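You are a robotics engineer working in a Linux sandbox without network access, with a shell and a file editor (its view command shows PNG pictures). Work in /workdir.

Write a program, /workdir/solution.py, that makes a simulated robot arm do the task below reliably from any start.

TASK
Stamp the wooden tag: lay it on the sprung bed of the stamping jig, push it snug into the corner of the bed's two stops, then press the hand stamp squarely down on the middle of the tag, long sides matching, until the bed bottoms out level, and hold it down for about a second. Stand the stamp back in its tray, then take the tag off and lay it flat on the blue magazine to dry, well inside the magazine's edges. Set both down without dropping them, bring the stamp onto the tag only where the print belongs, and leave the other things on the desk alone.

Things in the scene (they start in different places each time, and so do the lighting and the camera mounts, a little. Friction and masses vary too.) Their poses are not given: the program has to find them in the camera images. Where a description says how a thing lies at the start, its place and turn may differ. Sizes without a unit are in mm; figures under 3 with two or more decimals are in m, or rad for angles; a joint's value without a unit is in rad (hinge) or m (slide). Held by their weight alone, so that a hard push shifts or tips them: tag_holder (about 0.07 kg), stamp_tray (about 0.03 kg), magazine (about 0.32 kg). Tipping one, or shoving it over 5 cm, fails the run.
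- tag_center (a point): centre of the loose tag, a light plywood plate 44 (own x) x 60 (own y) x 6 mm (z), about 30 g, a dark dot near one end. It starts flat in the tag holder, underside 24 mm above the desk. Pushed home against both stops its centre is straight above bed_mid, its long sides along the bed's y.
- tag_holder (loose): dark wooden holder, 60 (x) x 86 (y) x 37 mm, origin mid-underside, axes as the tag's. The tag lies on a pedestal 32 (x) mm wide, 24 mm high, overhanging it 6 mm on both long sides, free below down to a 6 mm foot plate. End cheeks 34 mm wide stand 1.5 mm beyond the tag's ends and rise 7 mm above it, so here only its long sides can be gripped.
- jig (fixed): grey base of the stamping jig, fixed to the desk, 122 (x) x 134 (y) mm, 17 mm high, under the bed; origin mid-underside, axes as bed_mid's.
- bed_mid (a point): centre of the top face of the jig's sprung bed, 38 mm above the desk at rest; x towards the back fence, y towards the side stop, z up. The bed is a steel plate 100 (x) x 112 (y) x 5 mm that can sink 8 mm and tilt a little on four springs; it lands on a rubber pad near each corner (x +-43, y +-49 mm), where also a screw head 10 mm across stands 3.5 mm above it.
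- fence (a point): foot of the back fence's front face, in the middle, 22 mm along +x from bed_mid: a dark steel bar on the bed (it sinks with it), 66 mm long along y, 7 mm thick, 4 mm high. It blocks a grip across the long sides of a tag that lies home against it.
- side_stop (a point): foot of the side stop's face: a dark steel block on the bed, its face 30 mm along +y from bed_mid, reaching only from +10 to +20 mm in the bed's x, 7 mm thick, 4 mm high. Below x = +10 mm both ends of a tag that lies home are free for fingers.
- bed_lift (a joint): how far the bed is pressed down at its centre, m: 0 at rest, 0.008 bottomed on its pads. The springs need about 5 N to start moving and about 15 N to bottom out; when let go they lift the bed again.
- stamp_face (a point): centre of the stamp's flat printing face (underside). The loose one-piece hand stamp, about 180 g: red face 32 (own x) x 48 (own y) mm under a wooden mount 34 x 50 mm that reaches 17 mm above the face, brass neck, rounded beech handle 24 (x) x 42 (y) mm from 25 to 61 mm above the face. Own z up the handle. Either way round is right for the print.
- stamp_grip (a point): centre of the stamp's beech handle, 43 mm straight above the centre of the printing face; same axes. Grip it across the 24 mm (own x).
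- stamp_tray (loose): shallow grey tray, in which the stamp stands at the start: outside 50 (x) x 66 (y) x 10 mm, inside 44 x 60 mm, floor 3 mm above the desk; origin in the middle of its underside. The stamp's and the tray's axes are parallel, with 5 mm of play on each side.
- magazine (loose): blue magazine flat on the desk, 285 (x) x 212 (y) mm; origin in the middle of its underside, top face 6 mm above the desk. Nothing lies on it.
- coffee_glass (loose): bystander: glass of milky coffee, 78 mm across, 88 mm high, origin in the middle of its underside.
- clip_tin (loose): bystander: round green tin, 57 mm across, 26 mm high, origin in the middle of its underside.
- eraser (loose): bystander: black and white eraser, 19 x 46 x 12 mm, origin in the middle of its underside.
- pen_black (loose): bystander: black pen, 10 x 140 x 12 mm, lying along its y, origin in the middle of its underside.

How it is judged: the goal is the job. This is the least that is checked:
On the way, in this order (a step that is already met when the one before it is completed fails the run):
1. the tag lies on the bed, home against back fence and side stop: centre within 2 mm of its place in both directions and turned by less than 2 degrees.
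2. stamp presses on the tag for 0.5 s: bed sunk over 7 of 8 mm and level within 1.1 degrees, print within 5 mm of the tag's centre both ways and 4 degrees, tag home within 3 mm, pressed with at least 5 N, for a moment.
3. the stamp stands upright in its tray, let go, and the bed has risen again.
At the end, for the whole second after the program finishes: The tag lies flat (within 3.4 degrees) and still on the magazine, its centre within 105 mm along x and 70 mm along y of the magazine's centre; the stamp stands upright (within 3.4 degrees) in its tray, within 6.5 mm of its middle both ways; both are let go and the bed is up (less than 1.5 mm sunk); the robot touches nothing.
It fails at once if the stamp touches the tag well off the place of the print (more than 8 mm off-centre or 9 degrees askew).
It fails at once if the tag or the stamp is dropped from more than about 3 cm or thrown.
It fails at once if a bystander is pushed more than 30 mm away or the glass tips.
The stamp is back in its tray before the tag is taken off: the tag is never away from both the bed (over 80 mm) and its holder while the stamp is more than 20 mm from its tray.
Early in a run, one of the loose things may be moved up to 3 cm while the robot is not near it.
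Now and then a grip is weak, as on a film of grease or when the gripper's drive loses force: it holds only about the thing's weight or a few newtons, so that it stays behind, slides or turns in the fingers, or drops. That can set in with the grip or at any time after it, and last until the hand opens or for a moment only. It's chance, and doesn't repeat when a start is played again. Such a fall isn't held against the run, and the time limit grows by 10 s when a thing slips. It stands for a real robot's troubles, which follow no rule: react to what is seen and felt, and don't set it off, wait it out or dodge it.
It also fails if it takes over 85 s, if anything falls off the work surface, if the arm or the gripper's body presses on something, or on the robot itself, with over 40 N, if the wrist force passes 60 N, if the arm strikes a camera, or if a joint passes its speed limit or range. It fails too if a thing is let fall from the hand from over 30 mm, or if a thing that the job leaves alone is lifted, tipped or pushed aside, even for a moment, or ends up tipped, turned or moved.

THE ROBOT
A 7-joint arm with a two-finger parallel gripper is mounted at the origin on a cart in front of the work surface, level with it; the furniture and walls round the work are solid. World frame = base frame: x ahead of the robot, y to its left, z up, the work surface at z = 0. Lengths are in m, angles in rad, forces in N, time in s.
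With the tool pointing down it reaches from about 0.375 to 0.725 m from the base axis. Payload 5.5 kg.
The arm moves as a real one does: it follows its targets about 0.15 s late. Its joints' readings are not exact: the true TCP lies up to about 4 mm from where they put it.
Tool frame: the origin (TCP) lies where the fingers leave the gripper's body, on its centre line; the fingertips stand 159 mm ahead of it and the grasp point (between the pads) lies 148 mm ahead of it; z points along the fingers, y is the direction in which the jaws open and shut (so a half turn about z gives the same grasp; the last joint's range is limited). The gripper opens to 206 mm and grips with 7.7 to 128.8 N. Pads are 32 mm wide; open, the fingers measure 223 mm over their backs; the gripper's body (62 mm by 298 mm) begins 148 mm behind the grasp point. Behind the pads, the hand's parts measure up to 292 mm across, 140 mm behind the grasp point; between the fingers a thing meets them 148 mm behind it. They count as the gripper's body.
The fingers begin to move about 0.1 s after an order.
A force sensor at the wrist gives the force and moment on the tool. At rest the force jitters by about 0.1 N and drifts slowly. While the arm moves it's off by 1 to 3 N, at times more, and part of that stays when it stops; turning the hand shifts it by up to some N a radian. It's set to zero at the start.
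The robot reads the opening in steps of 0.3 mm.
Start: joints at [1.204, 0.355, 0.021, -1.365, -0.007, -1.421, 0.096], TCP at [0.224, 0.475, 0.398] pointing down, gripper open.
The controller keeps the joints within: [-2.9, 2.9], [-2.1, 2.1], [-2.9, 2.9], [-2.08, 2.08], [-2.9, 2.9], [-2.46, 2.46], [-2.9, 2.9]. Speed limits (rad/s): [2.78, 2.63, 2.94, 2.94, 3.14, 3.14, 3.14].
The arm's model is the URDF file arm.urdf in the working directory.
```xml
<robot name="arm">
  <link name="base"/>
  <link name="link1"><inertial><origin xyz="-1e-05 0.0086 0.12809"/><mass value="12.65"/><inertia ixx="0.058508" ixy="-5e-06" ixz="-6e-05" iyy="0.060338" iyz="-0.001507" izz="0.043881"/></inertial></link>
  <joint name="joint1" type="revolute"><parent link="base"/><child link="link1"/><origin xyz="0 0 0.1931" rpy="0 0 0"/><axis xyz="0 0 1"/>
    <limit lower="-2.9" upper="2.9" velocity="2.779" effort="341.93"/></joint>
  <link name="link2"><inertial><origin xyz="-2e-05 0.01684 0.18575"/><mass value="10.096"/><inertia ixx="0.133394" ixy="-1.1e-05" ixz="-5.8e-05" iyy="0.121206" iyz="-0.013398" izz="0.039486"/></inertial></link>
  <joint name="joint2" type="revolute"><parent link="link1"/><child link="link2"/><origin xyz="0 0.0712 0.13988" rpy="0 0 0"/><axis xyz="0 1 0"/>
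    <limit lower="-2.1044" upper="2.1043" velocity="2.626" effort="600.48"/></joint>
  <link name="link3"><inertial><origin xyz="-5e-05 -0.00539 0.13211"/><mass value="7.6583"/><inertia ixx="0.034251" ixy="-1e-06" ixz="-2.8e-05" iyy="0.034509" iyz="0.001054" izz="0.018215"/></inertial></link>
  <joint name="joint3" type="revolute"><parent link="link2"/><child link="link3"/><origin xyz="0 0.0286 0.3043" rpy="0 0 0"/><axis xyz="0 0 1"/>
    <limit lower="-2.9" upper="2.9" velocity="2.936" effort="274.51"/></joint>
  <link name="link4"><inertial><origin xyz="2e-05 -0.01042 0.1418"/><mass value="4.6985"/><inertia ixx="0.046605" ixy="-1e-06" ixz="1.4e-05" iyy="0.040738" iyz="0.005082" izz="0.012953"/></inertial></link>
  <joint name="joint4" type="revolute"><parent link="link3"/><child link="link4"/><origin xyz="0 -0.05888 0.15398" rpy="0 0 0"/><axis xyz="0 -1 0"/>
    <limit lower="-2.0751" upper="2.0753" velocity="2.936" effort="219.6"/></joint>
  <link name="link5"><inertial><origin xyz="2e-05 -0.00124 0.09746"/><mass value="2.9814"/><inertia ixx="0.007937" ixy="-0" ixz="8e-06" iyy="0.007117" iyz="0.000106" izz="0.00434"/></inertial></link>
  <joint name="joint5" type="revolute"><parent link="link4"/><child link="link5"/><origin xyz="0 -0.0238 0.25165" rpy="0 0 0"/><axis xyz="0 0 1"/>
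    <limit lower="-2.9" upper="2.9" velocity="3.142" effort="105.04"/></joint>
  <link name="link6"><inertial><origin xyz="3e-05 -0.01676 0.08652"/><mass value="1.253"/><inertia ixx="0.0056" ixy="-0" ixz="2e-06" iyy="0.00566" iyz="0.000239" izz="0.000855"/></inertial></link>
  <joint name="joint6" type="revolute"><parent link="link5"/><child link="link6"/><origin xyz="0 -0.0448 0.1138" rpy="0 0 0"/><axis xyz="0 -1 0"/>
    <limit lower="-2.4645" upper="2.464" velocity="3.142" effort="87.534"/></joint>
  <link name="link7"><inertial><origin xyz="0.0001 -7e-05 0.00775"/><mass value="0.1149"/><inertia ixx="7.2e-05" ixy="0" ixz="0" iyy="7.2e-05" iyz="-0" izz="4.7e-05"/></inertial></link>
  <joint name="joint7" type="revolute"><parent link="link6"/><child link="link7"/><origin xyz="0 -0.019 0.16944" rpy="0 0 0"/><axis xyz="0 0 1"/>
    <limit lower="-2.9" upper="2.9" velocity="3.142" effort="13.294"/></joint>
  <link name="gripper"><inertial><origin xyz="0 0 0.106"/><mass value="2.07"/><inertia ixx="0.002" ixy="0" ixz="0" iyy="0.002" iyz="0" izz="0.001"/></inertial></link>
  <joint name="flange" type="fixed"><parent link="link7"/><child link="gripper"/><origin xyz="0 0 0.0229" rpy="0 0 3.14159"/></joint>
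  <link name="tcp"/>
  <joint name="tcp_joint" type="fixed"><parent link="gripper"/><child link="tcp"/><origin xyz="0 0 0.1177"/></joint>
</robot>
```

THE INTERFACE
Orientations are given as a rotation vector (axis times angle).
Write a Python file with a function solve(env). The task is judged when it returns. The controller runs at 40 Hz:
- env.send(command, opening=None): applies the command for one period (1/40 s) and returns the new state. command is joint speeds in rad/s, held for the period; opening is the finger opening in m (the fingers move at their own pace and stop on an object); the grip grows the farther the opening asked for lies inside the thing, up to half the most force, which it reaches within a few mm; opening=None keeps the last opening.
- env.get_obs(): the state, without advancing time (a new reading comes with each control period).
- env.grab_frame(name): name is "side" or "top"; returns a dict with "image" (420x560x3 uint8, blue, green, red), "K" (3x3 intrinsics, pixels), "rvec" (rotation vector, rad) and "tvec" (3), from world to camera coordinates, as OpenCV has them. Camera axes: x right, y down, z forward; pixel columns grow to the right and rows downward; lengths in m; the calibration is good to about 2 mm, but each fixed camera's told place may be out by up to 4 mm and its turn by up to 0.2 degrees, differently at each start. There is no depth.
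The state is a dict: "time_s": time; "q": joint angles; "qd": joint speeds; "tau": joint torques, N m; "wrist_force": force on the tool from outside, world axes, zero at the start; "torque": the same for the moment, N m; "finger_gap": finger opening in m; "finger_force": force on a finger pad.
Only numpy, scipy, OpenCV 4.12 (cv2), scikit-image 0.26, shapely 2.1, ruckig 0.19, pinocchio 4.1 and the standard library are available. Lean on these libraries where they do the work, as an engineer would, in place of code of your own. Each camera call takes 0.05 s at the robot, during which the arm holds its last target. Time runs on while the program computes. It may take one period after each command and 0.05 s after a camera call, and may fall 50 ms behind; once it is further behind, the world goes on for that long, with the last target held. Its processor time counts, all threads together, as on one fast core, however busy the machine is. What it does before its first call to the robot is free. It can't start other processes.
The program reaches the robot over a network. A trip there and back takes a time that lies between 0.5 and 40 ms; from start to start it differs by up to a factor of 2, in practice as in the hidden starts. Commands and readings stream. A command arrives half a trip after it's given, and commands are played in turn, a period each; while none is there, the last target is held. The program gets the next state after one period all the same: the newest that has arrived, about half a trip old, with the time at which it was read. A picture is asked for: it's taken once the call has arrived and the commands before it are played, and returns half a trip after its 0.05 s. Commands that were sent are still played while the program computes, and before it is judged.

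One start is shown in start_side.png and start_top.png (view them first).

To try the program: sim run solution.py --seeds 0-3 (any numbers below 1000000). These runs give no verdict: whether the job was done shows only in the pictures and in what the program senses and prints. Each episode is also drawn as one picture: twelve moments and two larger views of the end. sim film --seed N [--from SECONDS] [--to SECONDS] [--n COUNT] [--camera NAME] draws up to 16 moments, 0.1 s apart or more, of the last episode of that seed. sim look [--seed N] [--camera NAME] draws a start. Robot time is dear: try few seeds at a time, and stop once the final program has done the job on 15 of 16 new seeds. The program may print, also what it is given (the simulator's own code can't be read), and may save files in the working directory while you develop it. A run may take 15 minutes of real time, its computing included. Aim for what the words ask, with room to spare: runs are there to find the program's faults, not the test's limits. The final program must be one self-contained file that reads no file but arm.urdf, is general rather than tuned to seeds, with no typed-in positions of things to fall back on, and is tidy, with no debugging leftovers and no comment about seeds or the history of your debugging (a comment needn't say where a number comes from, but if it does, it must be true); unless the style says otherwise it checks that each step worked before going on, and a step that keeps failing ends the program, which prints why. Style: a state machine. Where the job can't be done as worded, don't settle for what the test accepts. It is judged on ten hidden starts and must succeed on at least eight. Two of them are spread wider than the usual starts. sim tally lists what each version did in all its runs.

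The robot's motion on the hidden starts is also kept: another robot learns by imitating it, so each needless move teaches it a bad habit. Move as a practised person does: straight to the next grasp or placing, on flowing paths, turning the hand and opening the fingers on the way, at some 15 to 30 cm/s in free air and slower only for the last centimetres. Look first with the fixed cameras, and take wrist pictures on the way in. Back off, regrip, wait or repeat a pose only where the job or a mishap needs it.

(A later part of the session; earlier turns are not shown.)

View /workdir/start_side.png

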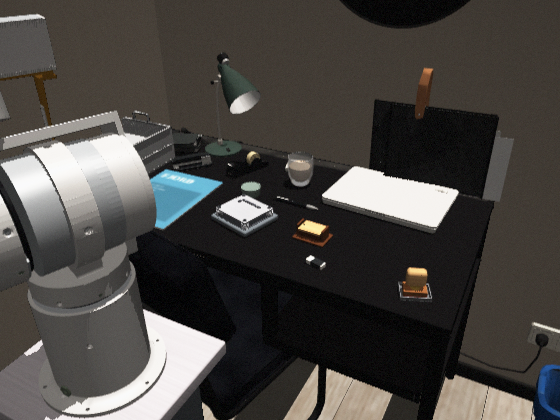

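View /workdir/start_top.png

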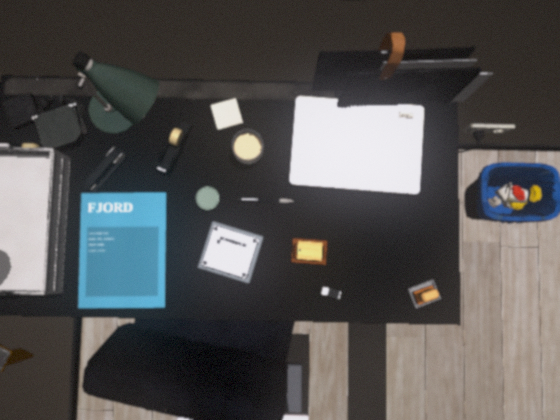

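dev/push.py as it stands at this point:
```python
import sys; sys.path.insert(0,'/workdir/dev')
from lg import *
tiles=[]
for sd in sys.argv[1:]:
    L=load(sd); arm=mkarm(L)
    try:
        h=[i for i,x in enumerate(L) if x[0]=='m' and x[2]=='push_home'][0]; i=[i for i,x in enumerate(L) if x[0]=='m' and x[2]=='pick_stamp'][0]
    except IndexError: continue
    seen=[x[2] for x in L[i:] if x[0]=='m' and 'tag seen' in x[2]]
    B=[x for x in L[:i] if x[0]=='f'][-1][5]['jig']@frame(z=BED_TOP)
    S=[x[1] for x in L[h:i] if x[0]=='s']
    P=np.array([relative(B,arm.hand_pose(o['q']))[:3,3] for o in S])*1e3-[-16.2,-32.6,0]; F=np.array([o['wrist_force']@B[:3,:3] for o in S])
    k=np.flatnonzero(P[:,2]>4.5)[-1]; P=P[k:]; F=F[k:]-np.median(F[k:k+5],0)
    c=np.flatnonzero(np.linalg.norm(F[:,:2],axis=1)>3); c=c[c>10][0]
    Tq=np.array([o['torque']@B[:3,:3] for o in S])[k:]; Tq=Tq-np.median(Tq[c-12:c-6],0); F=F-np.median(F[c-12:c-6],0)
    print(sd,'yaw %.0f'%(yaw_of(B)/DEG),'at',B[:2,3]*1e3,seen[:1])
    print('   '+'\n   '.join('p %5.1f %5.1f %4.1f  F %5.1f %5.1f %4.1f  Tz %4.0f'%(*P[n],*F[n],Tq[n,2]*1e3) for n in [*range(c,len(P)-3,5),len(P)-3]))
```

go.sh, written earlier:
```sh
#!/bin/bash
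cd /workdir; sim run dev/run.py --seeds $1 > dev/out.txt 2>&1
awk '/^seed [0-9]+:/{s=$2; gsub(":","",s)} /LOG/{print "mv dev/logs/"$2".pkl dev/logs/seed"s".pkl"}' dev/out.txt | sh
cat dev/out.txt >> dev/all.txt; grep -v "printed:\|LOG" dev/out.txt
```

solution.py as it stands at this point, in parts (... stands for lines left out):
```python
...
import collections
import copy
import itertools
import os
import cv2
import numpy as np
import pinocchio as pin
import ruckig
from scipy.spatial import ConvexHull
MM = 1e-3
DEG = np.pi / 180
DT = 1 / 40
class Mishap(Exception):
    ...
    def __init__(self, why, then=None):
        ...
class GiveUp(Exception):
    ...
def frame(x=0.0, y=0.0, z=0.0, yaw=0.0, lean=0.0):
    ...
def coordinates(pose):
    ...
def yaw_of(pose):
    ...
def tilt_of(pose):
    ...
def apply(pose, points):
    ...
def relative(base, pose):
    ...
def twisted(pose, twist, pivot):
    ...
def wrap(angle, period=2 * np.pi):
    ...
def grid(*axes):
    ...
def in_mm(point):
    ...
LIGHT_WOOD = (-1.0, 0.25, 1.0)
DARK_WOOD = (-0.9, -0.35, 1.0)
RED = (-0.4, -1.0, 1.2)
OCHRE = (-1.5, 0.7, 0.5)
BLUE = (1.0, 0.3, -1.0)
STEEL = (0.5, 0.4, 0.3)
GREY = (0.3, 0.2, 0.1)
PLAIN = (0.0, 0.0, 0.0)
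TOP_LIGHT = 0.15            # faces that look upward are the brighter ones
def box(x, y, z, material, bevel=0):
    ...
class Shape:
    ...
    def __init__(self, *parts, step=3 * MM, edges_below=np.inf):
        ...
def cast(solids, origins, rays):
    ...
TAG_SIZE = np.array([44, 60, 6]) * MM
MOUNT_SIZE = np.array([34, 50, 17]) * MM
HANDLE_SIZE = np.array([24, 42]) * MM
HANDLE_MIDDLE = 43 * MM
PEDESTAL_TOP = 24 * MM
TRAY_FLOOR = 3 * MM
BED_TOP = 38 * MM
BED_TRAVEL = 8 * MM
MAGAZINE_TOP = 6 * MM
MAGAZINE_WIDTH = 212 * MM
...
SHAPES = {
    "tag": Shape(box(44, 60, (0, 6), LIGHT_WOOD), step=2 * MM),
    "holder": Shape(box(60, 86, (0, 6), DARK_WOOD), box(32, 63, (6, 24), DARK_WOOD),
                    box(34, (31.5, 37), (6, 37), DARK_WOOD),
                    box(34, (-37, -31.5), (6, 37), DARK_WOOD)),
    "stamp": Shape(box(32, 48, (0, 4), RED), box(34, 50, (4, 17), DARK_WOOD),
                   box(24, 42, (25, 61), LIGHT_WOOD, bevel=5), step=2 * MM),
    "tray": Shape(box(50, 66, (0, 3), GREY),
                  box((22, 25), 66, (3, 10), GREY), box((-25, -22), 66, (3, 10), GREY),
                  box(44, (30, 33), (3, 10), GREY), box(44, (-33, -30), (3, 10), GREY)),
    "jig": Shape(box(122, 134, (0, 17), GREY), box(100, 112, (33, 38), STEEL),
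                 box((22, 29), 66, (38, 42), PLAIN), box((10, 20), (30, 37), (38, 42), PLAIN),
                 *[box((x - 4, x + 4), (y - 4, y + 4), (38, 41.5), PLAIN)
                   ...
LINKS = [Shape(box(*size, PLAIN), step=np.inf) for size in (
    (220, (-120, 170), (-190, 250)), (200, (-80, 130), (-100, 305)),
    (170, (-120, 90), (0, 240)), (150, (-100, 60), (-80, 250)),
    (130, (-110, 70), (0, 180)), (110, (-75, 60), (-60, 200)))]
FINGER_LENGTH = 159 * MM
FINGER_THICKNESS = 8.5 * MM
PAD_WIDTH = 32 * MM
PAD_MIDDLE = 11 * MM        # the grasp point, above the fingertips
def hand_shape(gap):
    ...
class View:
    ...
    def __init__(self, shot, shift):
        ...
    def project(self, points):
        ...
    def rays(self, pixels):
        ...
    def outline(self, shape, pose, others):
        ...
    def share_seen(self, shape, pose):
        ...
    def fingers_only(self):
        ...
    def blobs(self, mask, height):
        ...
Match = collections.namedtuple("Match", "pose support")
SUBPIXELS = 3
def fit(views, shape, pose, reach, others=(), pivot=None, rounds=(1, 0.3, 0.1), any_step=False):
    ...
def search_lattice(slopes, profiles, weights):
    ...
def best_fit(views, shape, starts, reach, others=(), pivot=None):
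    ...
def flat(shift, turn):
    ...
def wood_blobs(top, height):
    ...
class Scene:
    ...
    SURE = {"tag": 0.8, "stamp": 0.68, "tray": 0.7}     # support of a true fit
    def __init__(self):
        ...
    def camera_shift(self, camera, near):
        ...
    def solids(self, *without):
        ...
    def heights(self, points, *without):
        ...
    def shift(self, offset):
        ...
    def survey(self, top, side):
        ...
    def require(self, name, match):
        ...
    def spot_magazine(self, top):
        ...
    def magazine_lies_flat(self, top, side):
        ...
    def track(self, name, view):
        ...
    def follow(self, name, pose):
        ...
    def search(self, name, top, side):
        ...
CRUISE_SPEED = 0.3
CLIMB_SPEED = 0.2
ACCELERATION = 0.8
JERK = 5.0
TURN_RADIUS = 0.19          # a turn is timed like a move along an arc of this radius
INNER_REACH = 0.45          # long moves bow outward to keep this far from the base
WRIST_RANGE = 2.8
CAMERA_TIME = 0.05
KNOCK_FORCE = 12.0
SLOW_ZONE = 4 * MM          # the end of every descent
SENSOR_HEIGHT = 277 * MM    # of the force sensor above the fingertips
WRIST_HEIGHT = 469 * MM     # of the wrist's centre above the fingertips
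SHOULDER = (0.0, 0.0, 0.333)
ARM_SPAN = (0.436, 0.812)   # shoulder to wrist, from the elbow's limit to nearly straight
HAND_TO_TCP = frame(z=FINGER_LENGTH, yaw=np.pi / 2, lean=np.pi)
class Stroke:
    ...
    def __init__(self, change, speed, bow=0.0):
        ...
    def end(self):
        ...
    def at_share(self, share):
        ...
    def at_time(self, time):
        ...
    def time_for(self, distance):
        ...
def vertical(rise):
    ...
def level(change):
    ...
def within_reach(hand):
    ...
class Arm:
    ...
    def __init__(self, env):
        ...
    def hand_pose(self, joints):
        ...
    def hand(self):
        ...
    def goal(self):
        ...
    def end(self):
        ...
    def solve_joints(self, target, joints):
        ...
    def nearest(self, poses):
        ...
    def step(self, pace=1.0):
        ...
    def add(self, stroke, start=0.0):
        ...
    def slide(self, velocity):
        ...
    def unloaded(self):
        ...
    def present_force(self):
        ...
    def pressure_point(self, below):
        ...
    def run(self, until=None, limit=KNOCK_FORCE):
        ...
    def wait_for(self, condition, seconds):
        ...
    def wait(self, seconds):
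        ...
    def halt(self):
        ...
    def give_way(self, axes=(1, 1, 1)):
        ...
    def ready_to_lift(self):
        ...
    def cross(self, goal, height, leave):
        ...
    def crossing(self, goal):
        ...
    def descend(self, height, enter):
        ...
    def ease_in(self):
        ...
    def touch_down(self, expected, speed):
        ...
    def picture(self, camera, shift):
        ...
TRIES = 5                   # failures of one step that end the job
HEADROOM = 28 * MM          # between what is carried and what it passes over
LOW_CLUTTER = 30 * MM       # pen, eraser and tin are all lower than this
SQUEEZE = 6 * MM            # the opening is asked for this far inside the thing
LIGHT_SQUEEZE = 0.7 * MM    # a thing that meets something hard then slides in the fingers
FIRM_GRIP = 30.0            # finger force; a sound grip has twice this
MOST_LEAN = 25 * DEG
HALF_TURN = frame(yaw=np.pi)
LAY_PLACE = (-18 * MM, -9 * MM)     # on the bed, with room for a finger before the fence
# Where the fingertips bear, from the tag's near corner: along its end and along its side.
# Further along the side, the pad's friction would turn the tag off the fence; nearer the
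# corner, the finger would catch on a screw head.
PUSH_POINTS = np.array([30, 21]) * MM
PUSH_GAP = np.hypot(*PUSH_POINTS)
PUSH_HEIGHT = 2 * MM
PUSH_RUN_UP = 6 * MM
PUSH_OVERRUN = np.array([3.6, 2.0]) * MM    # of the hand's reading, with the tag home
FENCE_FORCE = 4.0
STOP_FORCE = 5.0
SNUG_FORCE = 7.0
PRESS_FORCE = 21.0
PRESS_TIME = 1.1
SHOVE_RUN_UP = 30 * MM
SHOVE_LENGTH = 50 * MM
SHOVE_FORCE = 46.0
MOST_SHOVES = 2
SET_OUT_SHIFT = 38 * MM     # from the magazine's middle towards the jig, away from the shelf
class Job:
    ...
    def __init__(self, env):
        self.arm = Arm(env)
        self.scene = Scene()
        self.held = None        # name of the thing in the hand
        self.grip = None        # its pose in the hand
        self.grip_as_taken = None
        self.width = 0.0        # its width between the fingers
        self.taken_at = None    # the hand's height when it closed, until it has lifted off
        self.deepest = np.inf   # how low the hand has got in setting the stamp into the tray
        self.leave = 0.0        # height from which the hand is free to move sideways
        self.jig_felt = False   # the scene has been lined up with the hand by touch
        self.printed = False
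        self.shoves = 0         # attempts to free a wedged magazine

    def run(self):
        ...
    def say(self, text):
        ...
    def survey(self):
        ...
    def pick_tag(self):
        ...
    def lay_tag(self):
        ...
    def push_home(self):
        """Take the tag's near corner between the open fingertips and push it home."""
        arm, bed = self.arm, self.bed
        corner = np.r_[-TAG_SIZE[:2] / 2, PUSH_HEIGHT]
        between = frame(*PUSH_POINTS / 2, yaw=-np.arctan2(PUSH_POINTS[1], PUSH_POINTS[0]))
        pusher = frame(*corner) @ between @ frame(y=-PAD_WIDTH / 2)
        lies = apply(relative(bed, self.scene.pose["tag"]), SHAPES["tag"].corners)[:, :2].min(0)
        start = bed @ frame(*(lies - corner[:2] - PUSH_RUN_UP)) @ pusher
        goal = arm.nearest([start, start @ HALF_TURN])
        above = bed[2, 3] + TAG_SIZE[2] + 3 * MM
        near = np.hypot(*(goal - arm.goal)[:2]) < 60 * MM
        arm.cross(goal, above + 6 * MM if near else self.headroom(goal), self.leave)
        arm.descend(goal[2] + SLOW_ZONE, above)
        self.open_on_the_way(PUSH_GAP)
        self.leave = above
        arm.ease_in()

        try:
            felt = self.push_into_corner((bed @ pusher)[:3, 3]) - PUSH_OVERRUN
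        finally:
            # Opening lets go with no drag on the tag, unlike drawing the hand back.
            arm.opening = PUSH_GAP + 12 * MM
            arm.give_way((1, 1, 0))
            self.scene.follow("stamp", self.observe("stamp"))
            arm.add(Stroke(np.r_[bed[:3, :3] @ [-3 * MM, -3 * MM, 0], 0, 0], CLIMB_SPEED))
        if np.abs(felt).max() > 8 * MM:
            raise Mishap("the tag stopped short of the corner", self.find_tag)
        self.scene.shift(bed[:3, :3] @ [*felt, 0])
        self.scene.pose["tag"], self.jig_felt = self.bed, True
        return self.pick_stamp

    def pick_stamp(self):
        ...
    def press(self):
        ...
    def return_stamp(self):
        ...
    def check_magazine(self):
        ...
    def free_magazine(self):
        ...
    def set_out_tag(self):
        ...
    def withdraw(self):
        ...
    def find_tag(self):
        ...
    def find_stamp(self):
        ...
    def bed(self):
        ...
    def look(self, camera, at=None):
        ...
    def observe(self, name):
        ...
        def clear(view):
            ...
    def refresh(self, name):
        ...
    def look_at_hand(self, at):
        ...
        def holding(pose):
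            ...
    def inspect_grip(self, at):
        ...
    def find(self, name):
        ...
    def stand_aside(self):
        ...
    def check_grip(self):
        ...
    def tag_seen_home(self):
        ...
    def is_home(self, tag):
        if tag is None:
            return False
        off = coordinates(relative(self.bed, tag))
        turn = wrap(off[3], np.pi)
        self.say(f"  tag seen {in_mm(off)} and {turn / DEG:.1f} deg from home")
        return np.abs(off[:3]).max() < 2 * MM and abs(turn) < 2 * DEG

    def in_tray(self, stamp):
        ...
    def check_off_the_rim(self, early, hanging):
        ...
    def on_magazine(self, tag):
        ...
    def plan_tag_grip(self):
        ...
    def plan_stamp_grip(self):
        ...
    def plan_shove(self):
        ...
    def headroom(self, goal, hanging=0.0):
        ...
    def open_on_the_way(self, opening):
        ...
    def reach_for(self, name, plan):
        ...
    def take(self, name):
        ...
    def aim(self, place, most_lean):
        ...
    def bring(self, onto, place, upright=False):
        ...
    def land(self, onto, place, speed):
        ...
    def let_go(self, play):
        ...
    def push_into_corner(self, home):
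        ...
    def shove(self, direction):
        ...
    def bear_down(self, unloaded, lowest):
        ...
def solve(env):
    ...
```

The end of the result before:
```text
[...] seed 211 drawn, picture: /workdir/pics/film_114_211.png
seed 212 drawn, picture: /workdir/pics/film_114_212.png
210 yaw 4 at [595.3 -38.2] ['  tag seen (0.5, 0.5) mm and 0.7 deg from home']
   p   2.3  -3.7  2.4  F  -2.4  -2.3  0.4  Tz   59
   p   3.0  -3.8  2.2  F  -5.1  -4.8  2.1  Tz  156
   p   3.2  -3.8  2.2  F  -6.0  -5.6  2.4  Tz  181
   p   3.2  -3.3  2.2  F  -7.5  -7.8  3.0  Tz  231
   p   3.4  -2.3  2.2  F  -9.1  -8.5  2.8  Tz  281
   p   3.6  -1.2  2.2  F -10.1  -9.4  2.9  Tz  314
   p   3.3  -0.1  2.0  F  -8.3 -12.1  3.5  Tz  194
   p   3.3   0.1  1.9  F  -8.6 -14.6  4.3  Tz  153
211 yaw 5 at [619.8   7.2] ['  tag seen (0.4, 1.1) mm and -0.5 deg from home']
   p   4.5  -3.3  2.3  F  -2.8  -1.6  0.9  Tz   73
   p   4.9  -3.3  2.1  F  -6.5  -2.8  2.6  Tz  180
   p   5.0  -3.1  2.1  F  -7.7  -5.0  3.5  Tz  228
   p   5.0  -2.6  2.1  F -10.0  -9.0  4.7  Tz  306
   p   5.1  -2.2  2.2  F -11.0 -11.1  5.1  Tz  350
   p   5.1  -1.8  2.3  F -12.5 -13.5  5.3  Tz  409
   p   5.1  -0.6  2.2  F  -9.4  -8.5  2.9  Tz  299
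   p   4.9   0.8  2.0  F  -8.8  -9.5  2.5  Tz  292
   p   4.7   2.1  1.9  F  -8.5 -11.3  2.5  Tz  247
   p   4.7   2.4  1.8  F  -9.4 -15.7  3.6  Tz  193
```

```bash
cd /workdir && sed -i 's/^PUSH_RUN_UP = 6 \* MM/PUSH_RUN_UP = np.array([9, 6]) * MM/' solution.py && sed -i 's/TRIES=1/TRIES=2/' dev/inject.py && bash dev/go.sh 210-212 | grep "seed\|seen\|gave\|  the"; python3 dev/push.py 210 211 212;  python3 dev/lg.py 210 8.4 9.5 2 jig
```

```text
seed 210: ran (14.12 s, 0.17 s of it while the program computed)
     12.8 s    tag seen (0.5, 0.5) mm and 0.5 deg from home
     12.8 s    tag seen (0.3, 0.2) mm and -0.2 deg from home
    gave up: test ends here
seed 211: ran (15.97 s, 0.18 s of it while the program computed)
     14.6 s    tag seen (0.3, 1.1) mm and -0.5 deg from home
     14.7 s    tag seen (0.5, 0.8) mm and -0.1 deg from home
    gave up: test ends here
seed 212: ran (14.33 s, 0.17 s of it while the program computed)
     13.0 s    tag seen (-1.4, -0.3) mm and 1.0 deg from home
     13.0 s    tag seen (-1.4, -0.3) mm and 0.9 deg from home
    gave up: test ends here
seed 210 drawn, picture: /workdir/pics/film_117_210.png
seed 211 drawn, picture: /workdir/pics/film_117_211.png
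seed 212 drawn, picture: /workdir/pics/film_117_212.png
210 yaw 4 at [595.4 -38.2] ['  tag seen (0.5, 0.5) mm and 0.5 deg from home']
   p   3.2  -3.5  2.3  F  -3.3  -0.6  0.9  Tz   90
   p   3.5  -3.5  2.1  F  -6.8  -1.9  2.7  Tz  176
   p   3.5  -3.3  2.1  F  -7.6  -3.1  2.9  Tz  200
   p   3.7  -2.5  2.1  F -11.0  -8.7  4.9  Tz  322
   p   3.7  -1.9  2.1  F -12.6 -12.3  5.3  Tz  413
   p   3.5  -1.0  2.0  F -10.7 -11.1  4.8  Tz  352
   p   3.4   0.1  1.8  F  -9.6 -15.5  5.3  Tz  190
211 yaw 5 at [619.4   7.3] ['  tag seen (0.3, 1.1) mm and -0.5 deg from home']
   p   5.0  -3.2  2.3  F  -3.0  -0.2  0.7  Tz   70
   p   5.4  -3.2  2.1  F  -6.5  -1.4  2.3  Tz  171
   p   5.5  -2.8  2.1  F  -7.6  -3.0  2.7  Tz  193
   p   5.5  -1.8  2.1  F  -9.8  -6.5  4.3  Tz  287
   p   5.6  -1.2  2.1  F -11.5  -9.5  5.0  Tz  345
   p   5.6  -0.9  2.2  F -12.5 -12.0  5.1  Tz  393
   p   5.5  -0.1  2.1  F  -9.7  -7.4  3.2  Tz  294
   p   5.4   1.3  2.0  F  -9.5  -9.9  2.7  Tz  307
   p   5.3   2.4  1.9  F  -9.1 -15.7  4.1  Tz  156
212 yaw 10 at [640.8  -4.8] ['  tag seen (-1.4, -0.3) mm and 1.0 deg from home']
   p   3.5  -3.5  2.3  F  -3.0  -0.3  0.6  Tz   73
   p   3.9  -3.5  2.1  F  -6.6  -1.5  2.5  Tz  166
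   p   3.9  -3.4  2.1  F  -7.4  -2.8  2.8  Tz  188
   p   4.1  -2.5  2.1  F  -9.6  -3.2  3.9  Tz  254
   p   4.1  -1.5  2.0  F -11.1  -8.3  5.2  Tz  343
   p   3.8  -0.4  1.7  F  -8.8  -8.2  4.2  Tz  275
   p   3.6   0.8  1.5  F  -7.2 -10.3  4.1  Tz  169
   p   3.6   1.0  1.4  F  -6.7 -12.0  4.5  Tz  116
8.442 cmd [-40.3 -42.4  39.8] act [-41.1 -43.9  40.9] -34.9 F [-0.1 -0.4 -0.1] gap 36.6 0
8.492 cmd [-38.2 -40.7  39.8] act [-41.3 -43.8  40.5] -34.9 F [0.2 0.3 0.1] gap 36.6 0
8.542 cmd [-36.  -38.9  39.8] act [-41.5 -43.7  40. ] -35.0 F [0.3 0.1 0.5] gap 36.6 0
8.592 cmd [-33.7 -37.2  39.8] act [-41.4 -43.6  39.3] -35.2 F [-1.2 -0.5 -0.1] gap 36.6 0
8.642 cmd [-31.5 -35.7  39.8] act [-39.6 -43.1  38.9] -35.3 F [-1.4 -1.6 -0.1] gap 36.6 0
8.692 cmd [-29.2 -34.7  39.8] act [-36.5 -42.   38.9] -35.3 F [-0.  -0.9 -0.1] gap 36.6 0
8.742 cmd [-27.  -33.9  39.8] act [-33.4 -40.4  39.3] -35.3 F [-0.3 -0.4  0.5] gap 36.6 0
8.792 cmd [-24.7 -33.4  39.8] act [-30.3 -38.5  39.7] -35.2 F [-0.4 -0.1  0.4] gap 36.6 0
8.842 cmd [-22.8 -33.   39.8] act [-27.4 -36.7  40. ] -35.2 F [-0.3  0.4 -0. ] gap 36.6 0
8.892 cmd [-21.2 -32.7  39.8] act [-24.8 -35.3  40.2] -35.1 F [-0.2  0.4  0.2] gap 36.6 0
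8.942 cmd [-19.9 -32.5  39.8] act [-22.7 -34.2  40.2] -35.0 F [-0.1  0.5  0.2] gap 36.6 0
8.992 cmd [-18.9 -32.3  39.8] act [-21.  -33.4  40.1] -35.0 F [-0.1  0.1  0.2] gap 36.6 0
9.042 cmd [-18.  -32.2  39.8] act [-19.8 -32.9  40. ] -35.0 F [-0.  -0.3  0. ] gap 36.6 0
9.092 cmd [-17.3 -32.2  39.8] act [-18.7 -32.6  39.9] -35.0 F [ 0.3 -0.1 -0.3] gap 36.6 0
9.142 cmd [-16.7 -32.1  39.8] act [-18.  -32.4  39.9] -35.0 F [ 0.1 -0.   0.1] gap 36.6 0
9.192 cmd [-16.2 -32.1  39.8] act [-17.4 -32.4  39.9] -35.0 F [ 0.1 -0.2  0. ] gap 36.6 0
9.242 cmd [-15.7 -32.   39.8] act [-16.8 -32.2  40. ] -35.0 F [0.  0.1 0. ] gap 36.6 0
9.292 cmd [-15.2 -32.   39.8] act [-16.3 -32.2  40.1] -35.0 F [-0.  -0.1  0. ] gap 36.6 0
9.342 cmd [-14.7 -32.   39.8] act [-15.8 -32.2  40.1] -35.0 F [-0.2 -0.1 -0. ] gap 36.6 0
9.392 cmd [-14.2 -32.   39.8] act [-15.3 -32.2  40.2] -35.0 F [-0.1 -0.  -0.2] gap 36.6 0
9.442 cmd [-13.7 -32.   39.8] act [-14.8 -32.1  40.2] -35.0 F [ 0.  -0.3 -0.1] gap 36.6 0
9.492 cmd [-13.2 -32.   39.8] act [-14.2 -32.1  40.3] -35.0 F [-0.  -0.1 -0.2] gap 36.6 0
```

```bash
cd /workdir && rm dev/inject.py && python3 - <<'EOF'
s=open('solution.py').read()
def rep(a,b):
    global s
    assert s.count(a)==1,a
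    s=s.replace(a,b)
rep('''        self.jig_felt = False   # the scene has been lined up with the hand by touch
''','''        self.jig_felt = 0       # how often the tag has been felt to meet both stops
''')
rep('''        self.scene.pose["tag"], self.jig_felt = self.bed, True
''','''        self.scene.pose["tag"] = self.bed
        self.jig_felt += 1
''')
rep('''        return np.abs(off[:3]).max() < 2 * MM and abs(turn) < 2 * DEG
''','''        # A small shift that a second push leaves as it was is the camera's error.
        allowed = (2 if self.jig_felt < 2 else 3) * MM
        return np.abs(off[:3]).max() < allowed and abs(turn) < 2 * DEG
''')
rep("A small shift that a second push leaves as it was is the camera's error.","A small shift that is still seen after a second push is put down to the camera.")
open('solution.py','w').write(s)
EOF
awk 'length>100' solution.py; md5sum solution.py; sim run solution.py --seeds 220-223 2>&1 | tee dev/final.txt | grep -v "printed:"
```

```text
e5b4f6dd9661b482b29438f5e9f89660  solution.py
seed 220: ran (30.6 s, 0.43 s of it while the program computed)
  peaks (forces smoothed over 0.04 s; joint_speed as a share of its limit): {'wrist_N': 21.94, 'joint_speed': 0.61}
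      0.0 s  survey
      0.1 s  pick_tag
      4.5 s  lay_tag
      7.3 s  push_home
     11.3 s  pick_stamp
     13.6 s    tag seen (0.2, 0.6) mm and 0.3 deg from home
     13.8 s  press
     18.5 s    pressed with 24 N, 7.9 mm deep
     18.9 s  return_stamp
     22.3 s  check_magazine
     22.4 s  pick_tag
     24.9 s    stamp seen (0.2, -0.7) mm from the tray's middle
     25.2 s  set_out_tag
     28.4 s  withdraw
     29.3 s    tag seen (39.1, -1.9) mm from the magazine's middle
     29.3 s  done
seed 221: ran (34.12 s, 0.33 s of it while the program computed)
  peaks (forces smoothed over 0.04 s; joint_speed as a share of its limit): {'wrist_N': 26.0, 'joint_speed': 0.62}
      0.0 s  survey
      0.1 s  pick_tag
      4.8 s  lay_tag
      8.3 s  push_home
     12.8 s  pick_stamp
     15.7 s    tag seen (0.3, -0.1) mm and 0.1 deg from home
     16.0 s  press
     21.1 s    pressed with 27 N, 7.6 mm deep
     21.6 s  return_stamp
     25.6 s  check_magazine
     25.7 s  pick_tag
     28.4 s    stamp seen (0.3, -0.1) mm from the tray's middle
     28.8 s  set_out_tag
     32.0 s  withdraw
     32.8 s    tag seen (37.1, -1.7) mm from the magazine's middle
     32.8 s  done
seed 222: ran (33.89 s, 0.17 s of it while the program computed)
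  peaks (forces smoothed over 0.04 s; joint_speed as a share of its limit): {'wrist_N': 27.05, 'joint_speed': 0.6}
      0.0 s  survey
      0.1 s  pick_tag
      4.4 s  lay_tag
      7.3 s  push_home
     11.4 s  pick_stamp
     14.6 s    tag seen (0.1, -0.5) mm and -1.3 deg from home
     14.9 s  press
     20.2 s    pressed with 28 N, 7.7 mm deep
     20.7 s  return_stamp
     25.0 s  check_magazine
     25.1 s  pick_tag
     28.2 s    stamp seen (3.0, -0.4) mm from the tray's middle
     28.5 s  set_out_tag
     31.7 s  withdraw
     32.6 s    tag seen (38.9, -2.6) mm from the magazine's middle
     32.6 s  done
seed 223: ran (32.62 s, 0.18 s of it while the program computed)
  peaks (forces smoothed over 0.04 s; joint_speed as a share of its limit): {'wrist_N': 28.57, 'joint_speed': 0.7}
      0.0 s  survey
      0.1 s  pick_tag
      4.4 s  lay_tag
      4.8 s    the grip on the tag has gone weak
      4.8 s  pick_tag
      5.4 s  lay_tag
      8.1 s  push_home
     12.3 s  pick_stamp
     14.9 s    tag seen (0.1, 0.4) mm and -0.3 deg from home
     15.2 s  press
     20.0 s    pressed with 29 N, 7.6 mm deep
     20.5 s  return_stamp
     24.3 s  check_magazine
     24.4 s  pick_tag
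     26.9 s    stamp seen (0.4, -0.5) mm from the tray's middle
     27.2 s  set_out_tag
     30.4 s  withdraw
     31.3 s    tag seen (41.4, -1.5) mm from the magazine's middle
     31.3 s  done
seed 220 drawn, picture: /workdir/pics/film_121_220.png
seed 221 drawn, picture: /workdir/pics/film_121_221.png
seed 222 drawn, picture: /workdir/pics/film_121_222.png
seed 223 drawn, picture: /workdir/pics/film_121_223.png
4 run
```

```bash
cd /workdir && sim run solution.py --seeds 224-227 2>&1 | tee -a dev/final.txt | grep -v "printed:"
```

View /workdir/pics/film_121_222.png

```text
seed 224: ran (33.91 s, 0.2 s of it while the program computed)
  peaks (forces smoothed over 0.04 s; joint_speed as a share of its limit): {'wrist_N': 26.12, 'joint_speed': 0.63}
      0.0 s  survey
      0.1 s  pick_tag
      4.3 s  lay_tag
      7.1 s  push_home
     11.8 s  pick_stamp
     14.9 s    tag seen (0.1, -0.1) mm and 0.1 deg from home
     15.2 s  press
     20.5 s    pressed with 27 N, 7.7 mm deep
     21.0 s  return_stamp
     25.3 s  check_magazine
     25.4 s  pick_tag
     28.4 s    stamp seen (2.2, 0.3) mm from the tray's middle
     28.7 s  set_out_tag
     31.8 s  withdraw
     32.6 s    tag seen (39.2, -2.3) mm from the magazine's middle
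     32.6 s  done
seed 225: ran (31.59 s, 0.41 s of it while the program computed)
  peaks (forces smoothed over 0.04 s; joint_speed as a share of its limit): {'wrist_N': 23.56, 'joint_speed': 0.65}
      0.0 s  survey
      0.1 s  pick_tag
      4.7 s  lay_tag
      7.9 s  push_home
     11.9 s  pick_stamp
     14.3 s    tag seen (0.2, 0.1) mm and -0.5 deg from home
     14.6 s  press
     19.4 s    pressed with 24 N, 7.8 mm deep
     19.9 s  return_stamp
     23.5 s  check_magazine
     23.6 s  pick_tag
     26.0 s    stamp seen (-1.0, -1.3) mm from the tray's middle
     26.3 s  set_out_tag
     29.4 s  withdraw
     30.3 s    tag seen (38.4, -2.3) mm from the magazine's middle
     30.3 s  done
seed 226: ran (30.6 s, 0.18 s of it while the program computed)
  peaks (forces smoothed over 0.04 s; joint_speed as a share of its limit): {'wrist_N': 24.04, 'joint_speed': 0.64}
      0.0 s  survey
      0.1 s  pick_tag
      4.9 s  lay_tag
      8.1 s  push_home
     12.2 s  pick_stamp
     14.3 s    tag seen (-0.4, -0.1) mm and -0.5 deg from home
     14.6 s  press
     18.8 s    pressed with 24 N, 7.8 mm deep
     19.3 s  return_stamp
     22.6 s  check_magazine
     22.7 s  pick_tag
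     24.9 s    stamp seen (0.3, 0.1) mm from the tray's middle
     25.2 s  set_out_tag
     28.4 s  withdraw
     29.3 s    tag seen (38.7, -1.5) mm from the magazine's middle
     29.3 s  done
seed 227: ran (29.51 s, 0.3 s of it while the program computed)
  peaks (forces smoothed over 0.04 s; joint_speed as a share of its limit): {'wrist_N': 32.06, 'joint_speed': 0.64}
      0.0 s  survey
      0.1 s  pick_tag
      4.3 s  lay_tag
      7.3 s  push_home
     11.0 s  pick_stamp
     13.2 s    tag seen (-0.3, 0.3) mm and 0.1 deg from home
     13.4 s  press
     17.8 s    pressed with 26 N, 7.8 mm deep
     18.3 s  return_stamp
     21.5 s  check_magazine
     21.6 s  pick_tag
     23.9 s    stamp seen (0.4, 0.0) mm from the tray's middle
     24.2 s  set_out_tag
     27.3 s  withdraw
     28.2 s    tag seen (38.8, -3.5) mm from the magazine's middle
     28.2 s  done
seed 224 drawn, picture: /workdir/pics/film_125_224.png
seed 225 drawn, picture: /workdir/pics/film_125_225.png
seed 226 drawn, picture: /workdir/pics/film_125_226.png
seed 227 drawn, picture: /workdir/pics/film_125_227.png
4 run
```

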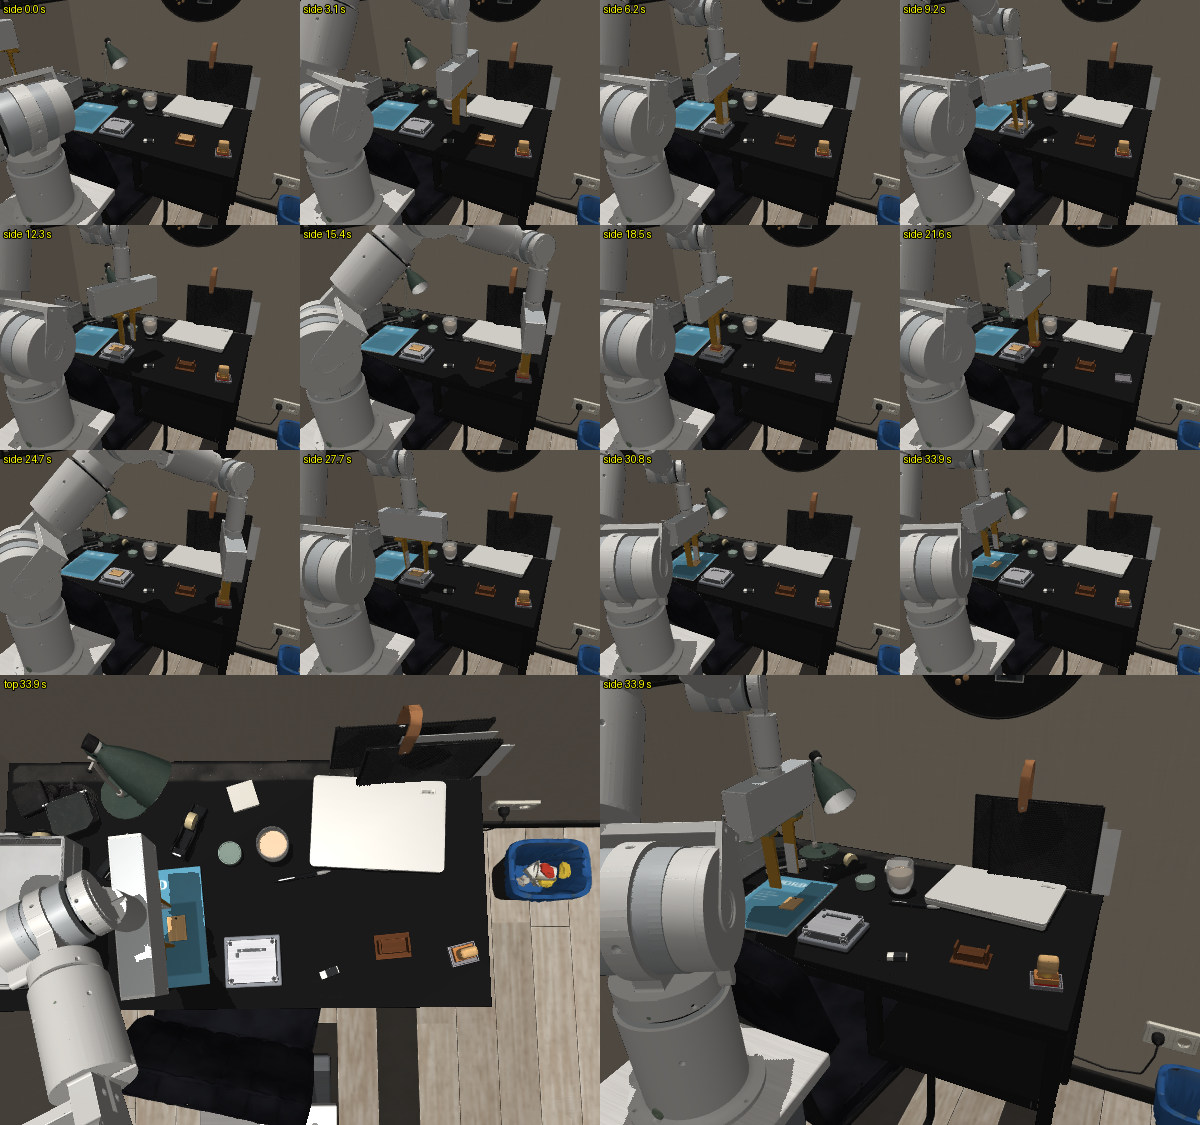

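```bash
cd /workdir && sim run solution.py --seeds 228-231 2>&1 | tee -a dev/final.txt | grep -v "printed:"
```

```text
seed 228: ran (32.26 s, 0.24 s of it while the program computed)
  peaks (forces smoothed over 0.04 s; joint_speed as a share of its limit): {'wrist_N': 26.83, 'joint_speed': 0.63}
      0.0 s  survey
      0.1 s  pick_tag
      4.8 s  lay_tag
      8.0 s  push_home
     12.1 s  pick_stamp
     14.4 s    tag seen (-0.3, 0.1) mm and 0.5 deg from home
     14.7 s  press
     19.0 s    pressed with 27 N, 7.7 mm deep
     19.4 s  return_stamp
     22.6 s  check_magazine
     22.8 s  pick_tag
     25.5 s    stamp seen (1.0, -0.4) mm from the tray's middle
     25.8 s  set_out_tag
     26.2 s    the grip on the tag has gone weak
     26.2 s  pick_tag
     26.7 s    stamp seen (1.0, -0.4) mm from the tray's middle
     27.0 s  set_out_tag
     30.1 s  withdraw
     31.0 s    tag seen (39.4, -2.7) mm from the magazine's middle
     31.0 s  done
seed 229: ran (31.37 s, 0.21 s of it while the program computed)
  peaks (forces smoothed over 0.04 s; joint_speed as a share of its limit): {'wrist_N': 27.39, 'joint_speed': 0.61}
      0.0 s  survey
      0.1 s  pick_tag
      5.0 s  lay_tag
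      8.3 s  push_home
     12.9 s  pick_stamp
     15.0 s    tag seen (-0.6, 1.3) mm and -0.1 deg from home
     15.3 s  press
     19.5 s    pressed with 24 N, 7.7 mm deep
     20.0 s  return_stamp
     23.2 s  check_magazine
     23.3 s  pick_tag
     25.8 s    stamp seen (0.1, 0.5) mm from the tray's middle
     26.1 s  set_out_tag
     29.2 s  withdraw
     30.1 s    tag seen (36.1, -3.0) mm from the magazine's middle
     30.1 s  done
seed 230: ran (33.71 s, 0.24 s of it while the program computed)
  peaks (forces smoothed over 0.04 s; joint_speed as a share of its limit): {'wrist_N': 25.79, 'joint_speed': 0.55}
      0.0 s  survey
      0.1 s  pick_tag
      4.4 s  lay_tag
      7.3 s  push_home
     11.6 s  pick_stamp
     14.4 s    tag seen (0.1, 0.4) mm and 0.3 deg from home
     14.7 s  press
     15.0 s    the grip on the stamp has gone weak
     15.0 s  pick_stamp
     15.4 s    tag seen (0.2, 0.5) mm and 0.2 deg from home
     15.6 s  press
     20.7 s    pressed with 27 N, 7.8 mm deep
     21.1 s  return_stamp
     25.1 s  check_magazine
     25.2 s  pick_tag
     28.0 s    stamp seen (1.3, -0.6) mm from the tray's middle
     28.3 s  set_out_tag
     31.5 s  withdraw
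     32.4 s    tag seen (38.7, -0.1) mm from the magazine's middle
     32.4 s  done
seed 231: ran (30.95 s, 0.19 s of it while the program computed)
  peaks (forces smoothed over 0.04 s; joint_speed as a share of its limit): {'wrist_N': 28.32, 'joint_speed': 0.63}
      0.0 s  survey
      0.1 s  pick_tag
      4.6 s  lay_tag
      7.6 s  push_home
     11.8 s  pick_stamp
     14.1 s    tag seen (0.3, 0.4) mm and -0.5 deg from home
     14.3 s  press
     18.8 s    pressed with 29 N, 7.6 mm deep
     19.2 s  return_stamp
     22.6 s  check_magazine
     22.7 s  pick_tag
     25.2 s    stamp seen (0.6, -0.5) mm from the tray's middle
     25.6 s  set_out_tag
     28.8 s  withdraw
     29.6 s    tag seen (37.2, -1.7) mm from the magazine's middle
     29.6 s  done
seed 228 drawn, picture: /workdir/pics/film_129_228.png
seed 229 drawn, picture: /workdir/pics/film_129_229.png
seed 230 drawn, picture: /workdir/pics/film_129_230.png
seed 231 drawn, picture: /workdir/pics/film_129_231.png
4 run
```

```bash
cd /workdir && sim run solution.py --seeds 232-235 2>&1 | tee -a dev/final.txt | grep -v "printed:"
```

```text
seed 232: stopped at 28.91 s: the force at the wrist passed 60 N (28.91 s, 0.17 s of it while the program computed)
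  peaks (forces smoothed over 0.04 s; joint_speed as a share of its limit): {'wrist_N': 60.54, 'joint_speed': 0.41}
      0.0 s  survey
      0.1 s  pick_tag
      4.2 s  lay_tag
      6.7 s  push_home
     10.7 s  pick_stamp
     13.6 s    tag seen (0.1, -0.4) mm and -0.2 deg from home
     13.8 s  press
     18.8 s    pressed with 27 N, 7.7 mm deep
     19.3 s  return_stamp
     23.2 s  check_magazine
     23.3 s  free_magazine
     28.9 s    pushed with up to 80 N
seed 233: ran (32.67 s, 0.19 s of it while the program computed)
  peaks (forces smoothed over 0.04 s; joint_speed as a share of its limit): {'wrist_N': 25.77, 'joint_speed': 0.67}
      0.0 s  survey
      0.1 s  pick_tag
      4.5 s  lay_tag
      7.0 s  push_home
     11.2 s  pick_stamp
     14.1 s    tag seen (0.0, 0.5) mm and -2.0 deg from home
     14.3 s  press
     19.5 s    pressed with 27 N, 7.9 mm deep
     20.0 s  return_stamp
     24.0 s  check_magazine
     24.1 s  pick_tag
     27.0 s    stamp seen (1.3, -0.6) mm from the tray's middle
     27.3 s  set_out_tag
     30.5 s  withdraw
     31.4 s    tag seen (38.3, -2.8) mm from the magazine's middle
     31.4 s  done
seed 234: ran (32.22 s, 0.18 s of it while the program computed)
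  peaks (forces smoothed over 0.04 s; joint_speed as a share of its limit): {'wrist_N': 22.83, 'joint_speed': 0.64}
      0.0 s  survey
      0.1 s  pick_tag
      4.4 s  lay_tag
      7.0 s  push_home
     11.1 s  pick_stamp
     13.9 s    tag seen (0.9, 1.2) mm and 0.1 deg from home
     14.2 s  press
     19.2 s    pressed with 24 N, 7.9 mm deep
     19.6 s  return_stamp
     23.6 s  check_magazine
     23.7 s  pick_tag
     26.5 s    stamp seen (-0.8, -0.4) mm from the tray's middle
     26.8 s  set_out_tag
     30.0 s  withdraw
     30.9 s    tag seen (39.7, -1.8) mm from the magazine's middle
     30.9 s  done
seed 235: ran (32.33 s, 0.2 s of it while the program computed)
  peaks (forces smoothed over 0.04 s; joint_speed as a share of its limit): {'wrist_N': 23.48, 'joint_speed': 0.54}
      0.0 s  survey
      0.1 s  pick_tag
      4.3 s  lay_tag
      7.0 s  push_home
     11.0 s  pick_stamp
     13.9 s    tag seen (0.3, -0.1) mm and 0.1 deg from home
     14.2 s  press
     19.3 s    pressed with 25 N, 7.7 mm deep
     19.8 s  return_stamp
     23.9 s  check_magazine
     24.0 s  pick_tag
     26.8 s    stamp seen (1.1, 0.0) mm from the tray's middle
     27.1 s  set_out_tag
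     30.2 s  withdraw
     31.0 s    tag seen (-39.3, 1.5) mm from the magazine's middle
     31.0 s  done
seed 232 drawn, picture: /workdir/pics/film_133_232.png
seed 233 drawn, picture: /workdir/pics/film_133_233.png
seed 234 drawn, picture: /workdir/pics/film_133_234.png
seed 235 drawn, picture: /workdir/pics/film_133_235.png
4 run
```

```bash
cd /workdir && sim film --seed 233 --from 12.5 --to 14.0 --n 2 --camera top; sim film --seed 232 --from 27.4 --to 28.9 --n 4 --camera side; sim tally | tail -32; md5sum solution.py; grep -n -i "seed\|debug\|DBG\|open(" solution.py; grep -c "gone weak" dev/final.txt
```

```text
picture: /workdir/pics/part_6_233.png
picture: /workdir/pics/part_7_232.png
versions 1-4: 16 runs
version 5, dev/run.py: 7 runs, on seeds 0-3; peak wrist force 66 N, highest fall 14 mm, largest shift of a thing to be left alone 3 mm
version 6, dev/run.py: 38 runs, on seeds 2-16,102,107-108,112-113,135,202-203,210-212; peak wrist force 71 N, highest fall 84 mm, largest shift of a thing to be left alone 4 mm
version 7, dev/grab2.py: 40 runs, on seeds 100-139; peak wrist force 0 N, highest fall 0 mm, largest shift of a thing to be left alone 0 mm
version 8, dev/exp2.py: 1 runs, on seeds 135; peak wrist force 17 N, highest fall 0 mm, largest shift of a thing to be left alone 0 mm
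version 9, dev/exp2.py: 1 runs, on seeds 135; peak wrist force 51 N, highest fall 0 mm, largest shift of a thing to be left alone 0 mm
version 10, dev/exp3.py: 2 runs, on seeds 3,135; peak wrist force 61 N, highest fall 0 mm, largest shift of a thing to be left alone 0 mm
version 11, dev/exp3.py: 2 runs, on seeds 3,135; peak wrist force 41 N, highest fall 0 mm, largest shift of a thing to be left alone 0 mm
version 12, solution.py: 4 runs, on seeds 200-203; peak wrist force 34 N, highest fall 2 mm, largest shift of a thing to be left alone 2 mm
version 13, dev/exp4.py: 1 runs, on seeds 203; peak wrist force 42 N, highest fall 0 mm, largest shift of a thing to be left alone 0 mm
version 14, dev/exp4.py: 1 runs, on seeds 203; peak wrist force 25 N, highest fall 5 mm, largest shift of a thing to be left alone 0 mm
version 15, solution.py: 4 runs, on seeds 210-213; peak wrist force 27 N, highest fall 0 mm, largest shift of a thing to be left alone 0 mm
version 16, solution.py as it stands: 16 runs, on seeds 220-235; peak wrist force 60 N, highest fall 0 mm, largest shift of a thing to be left alone 1 mm
e5b4f6dd9661b482b29438f5e9f89660  solution.py
3
```

View /workdir/pics/part_6_233.png

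View /workdir/pics/part_7_232.png

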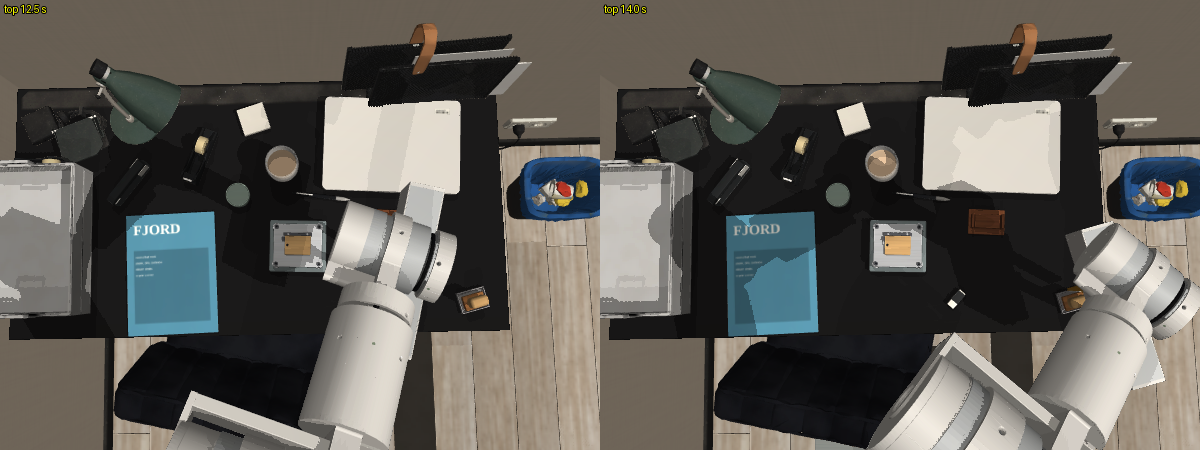

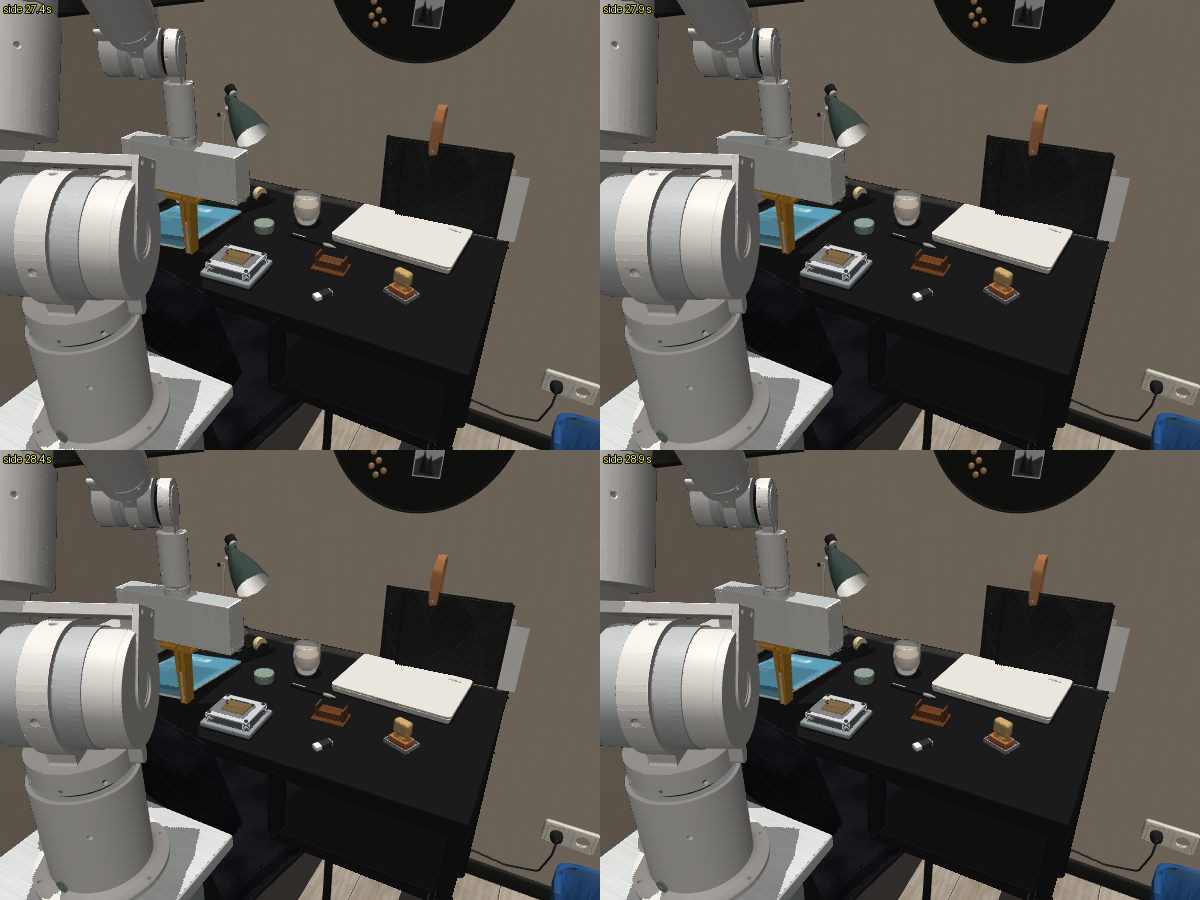

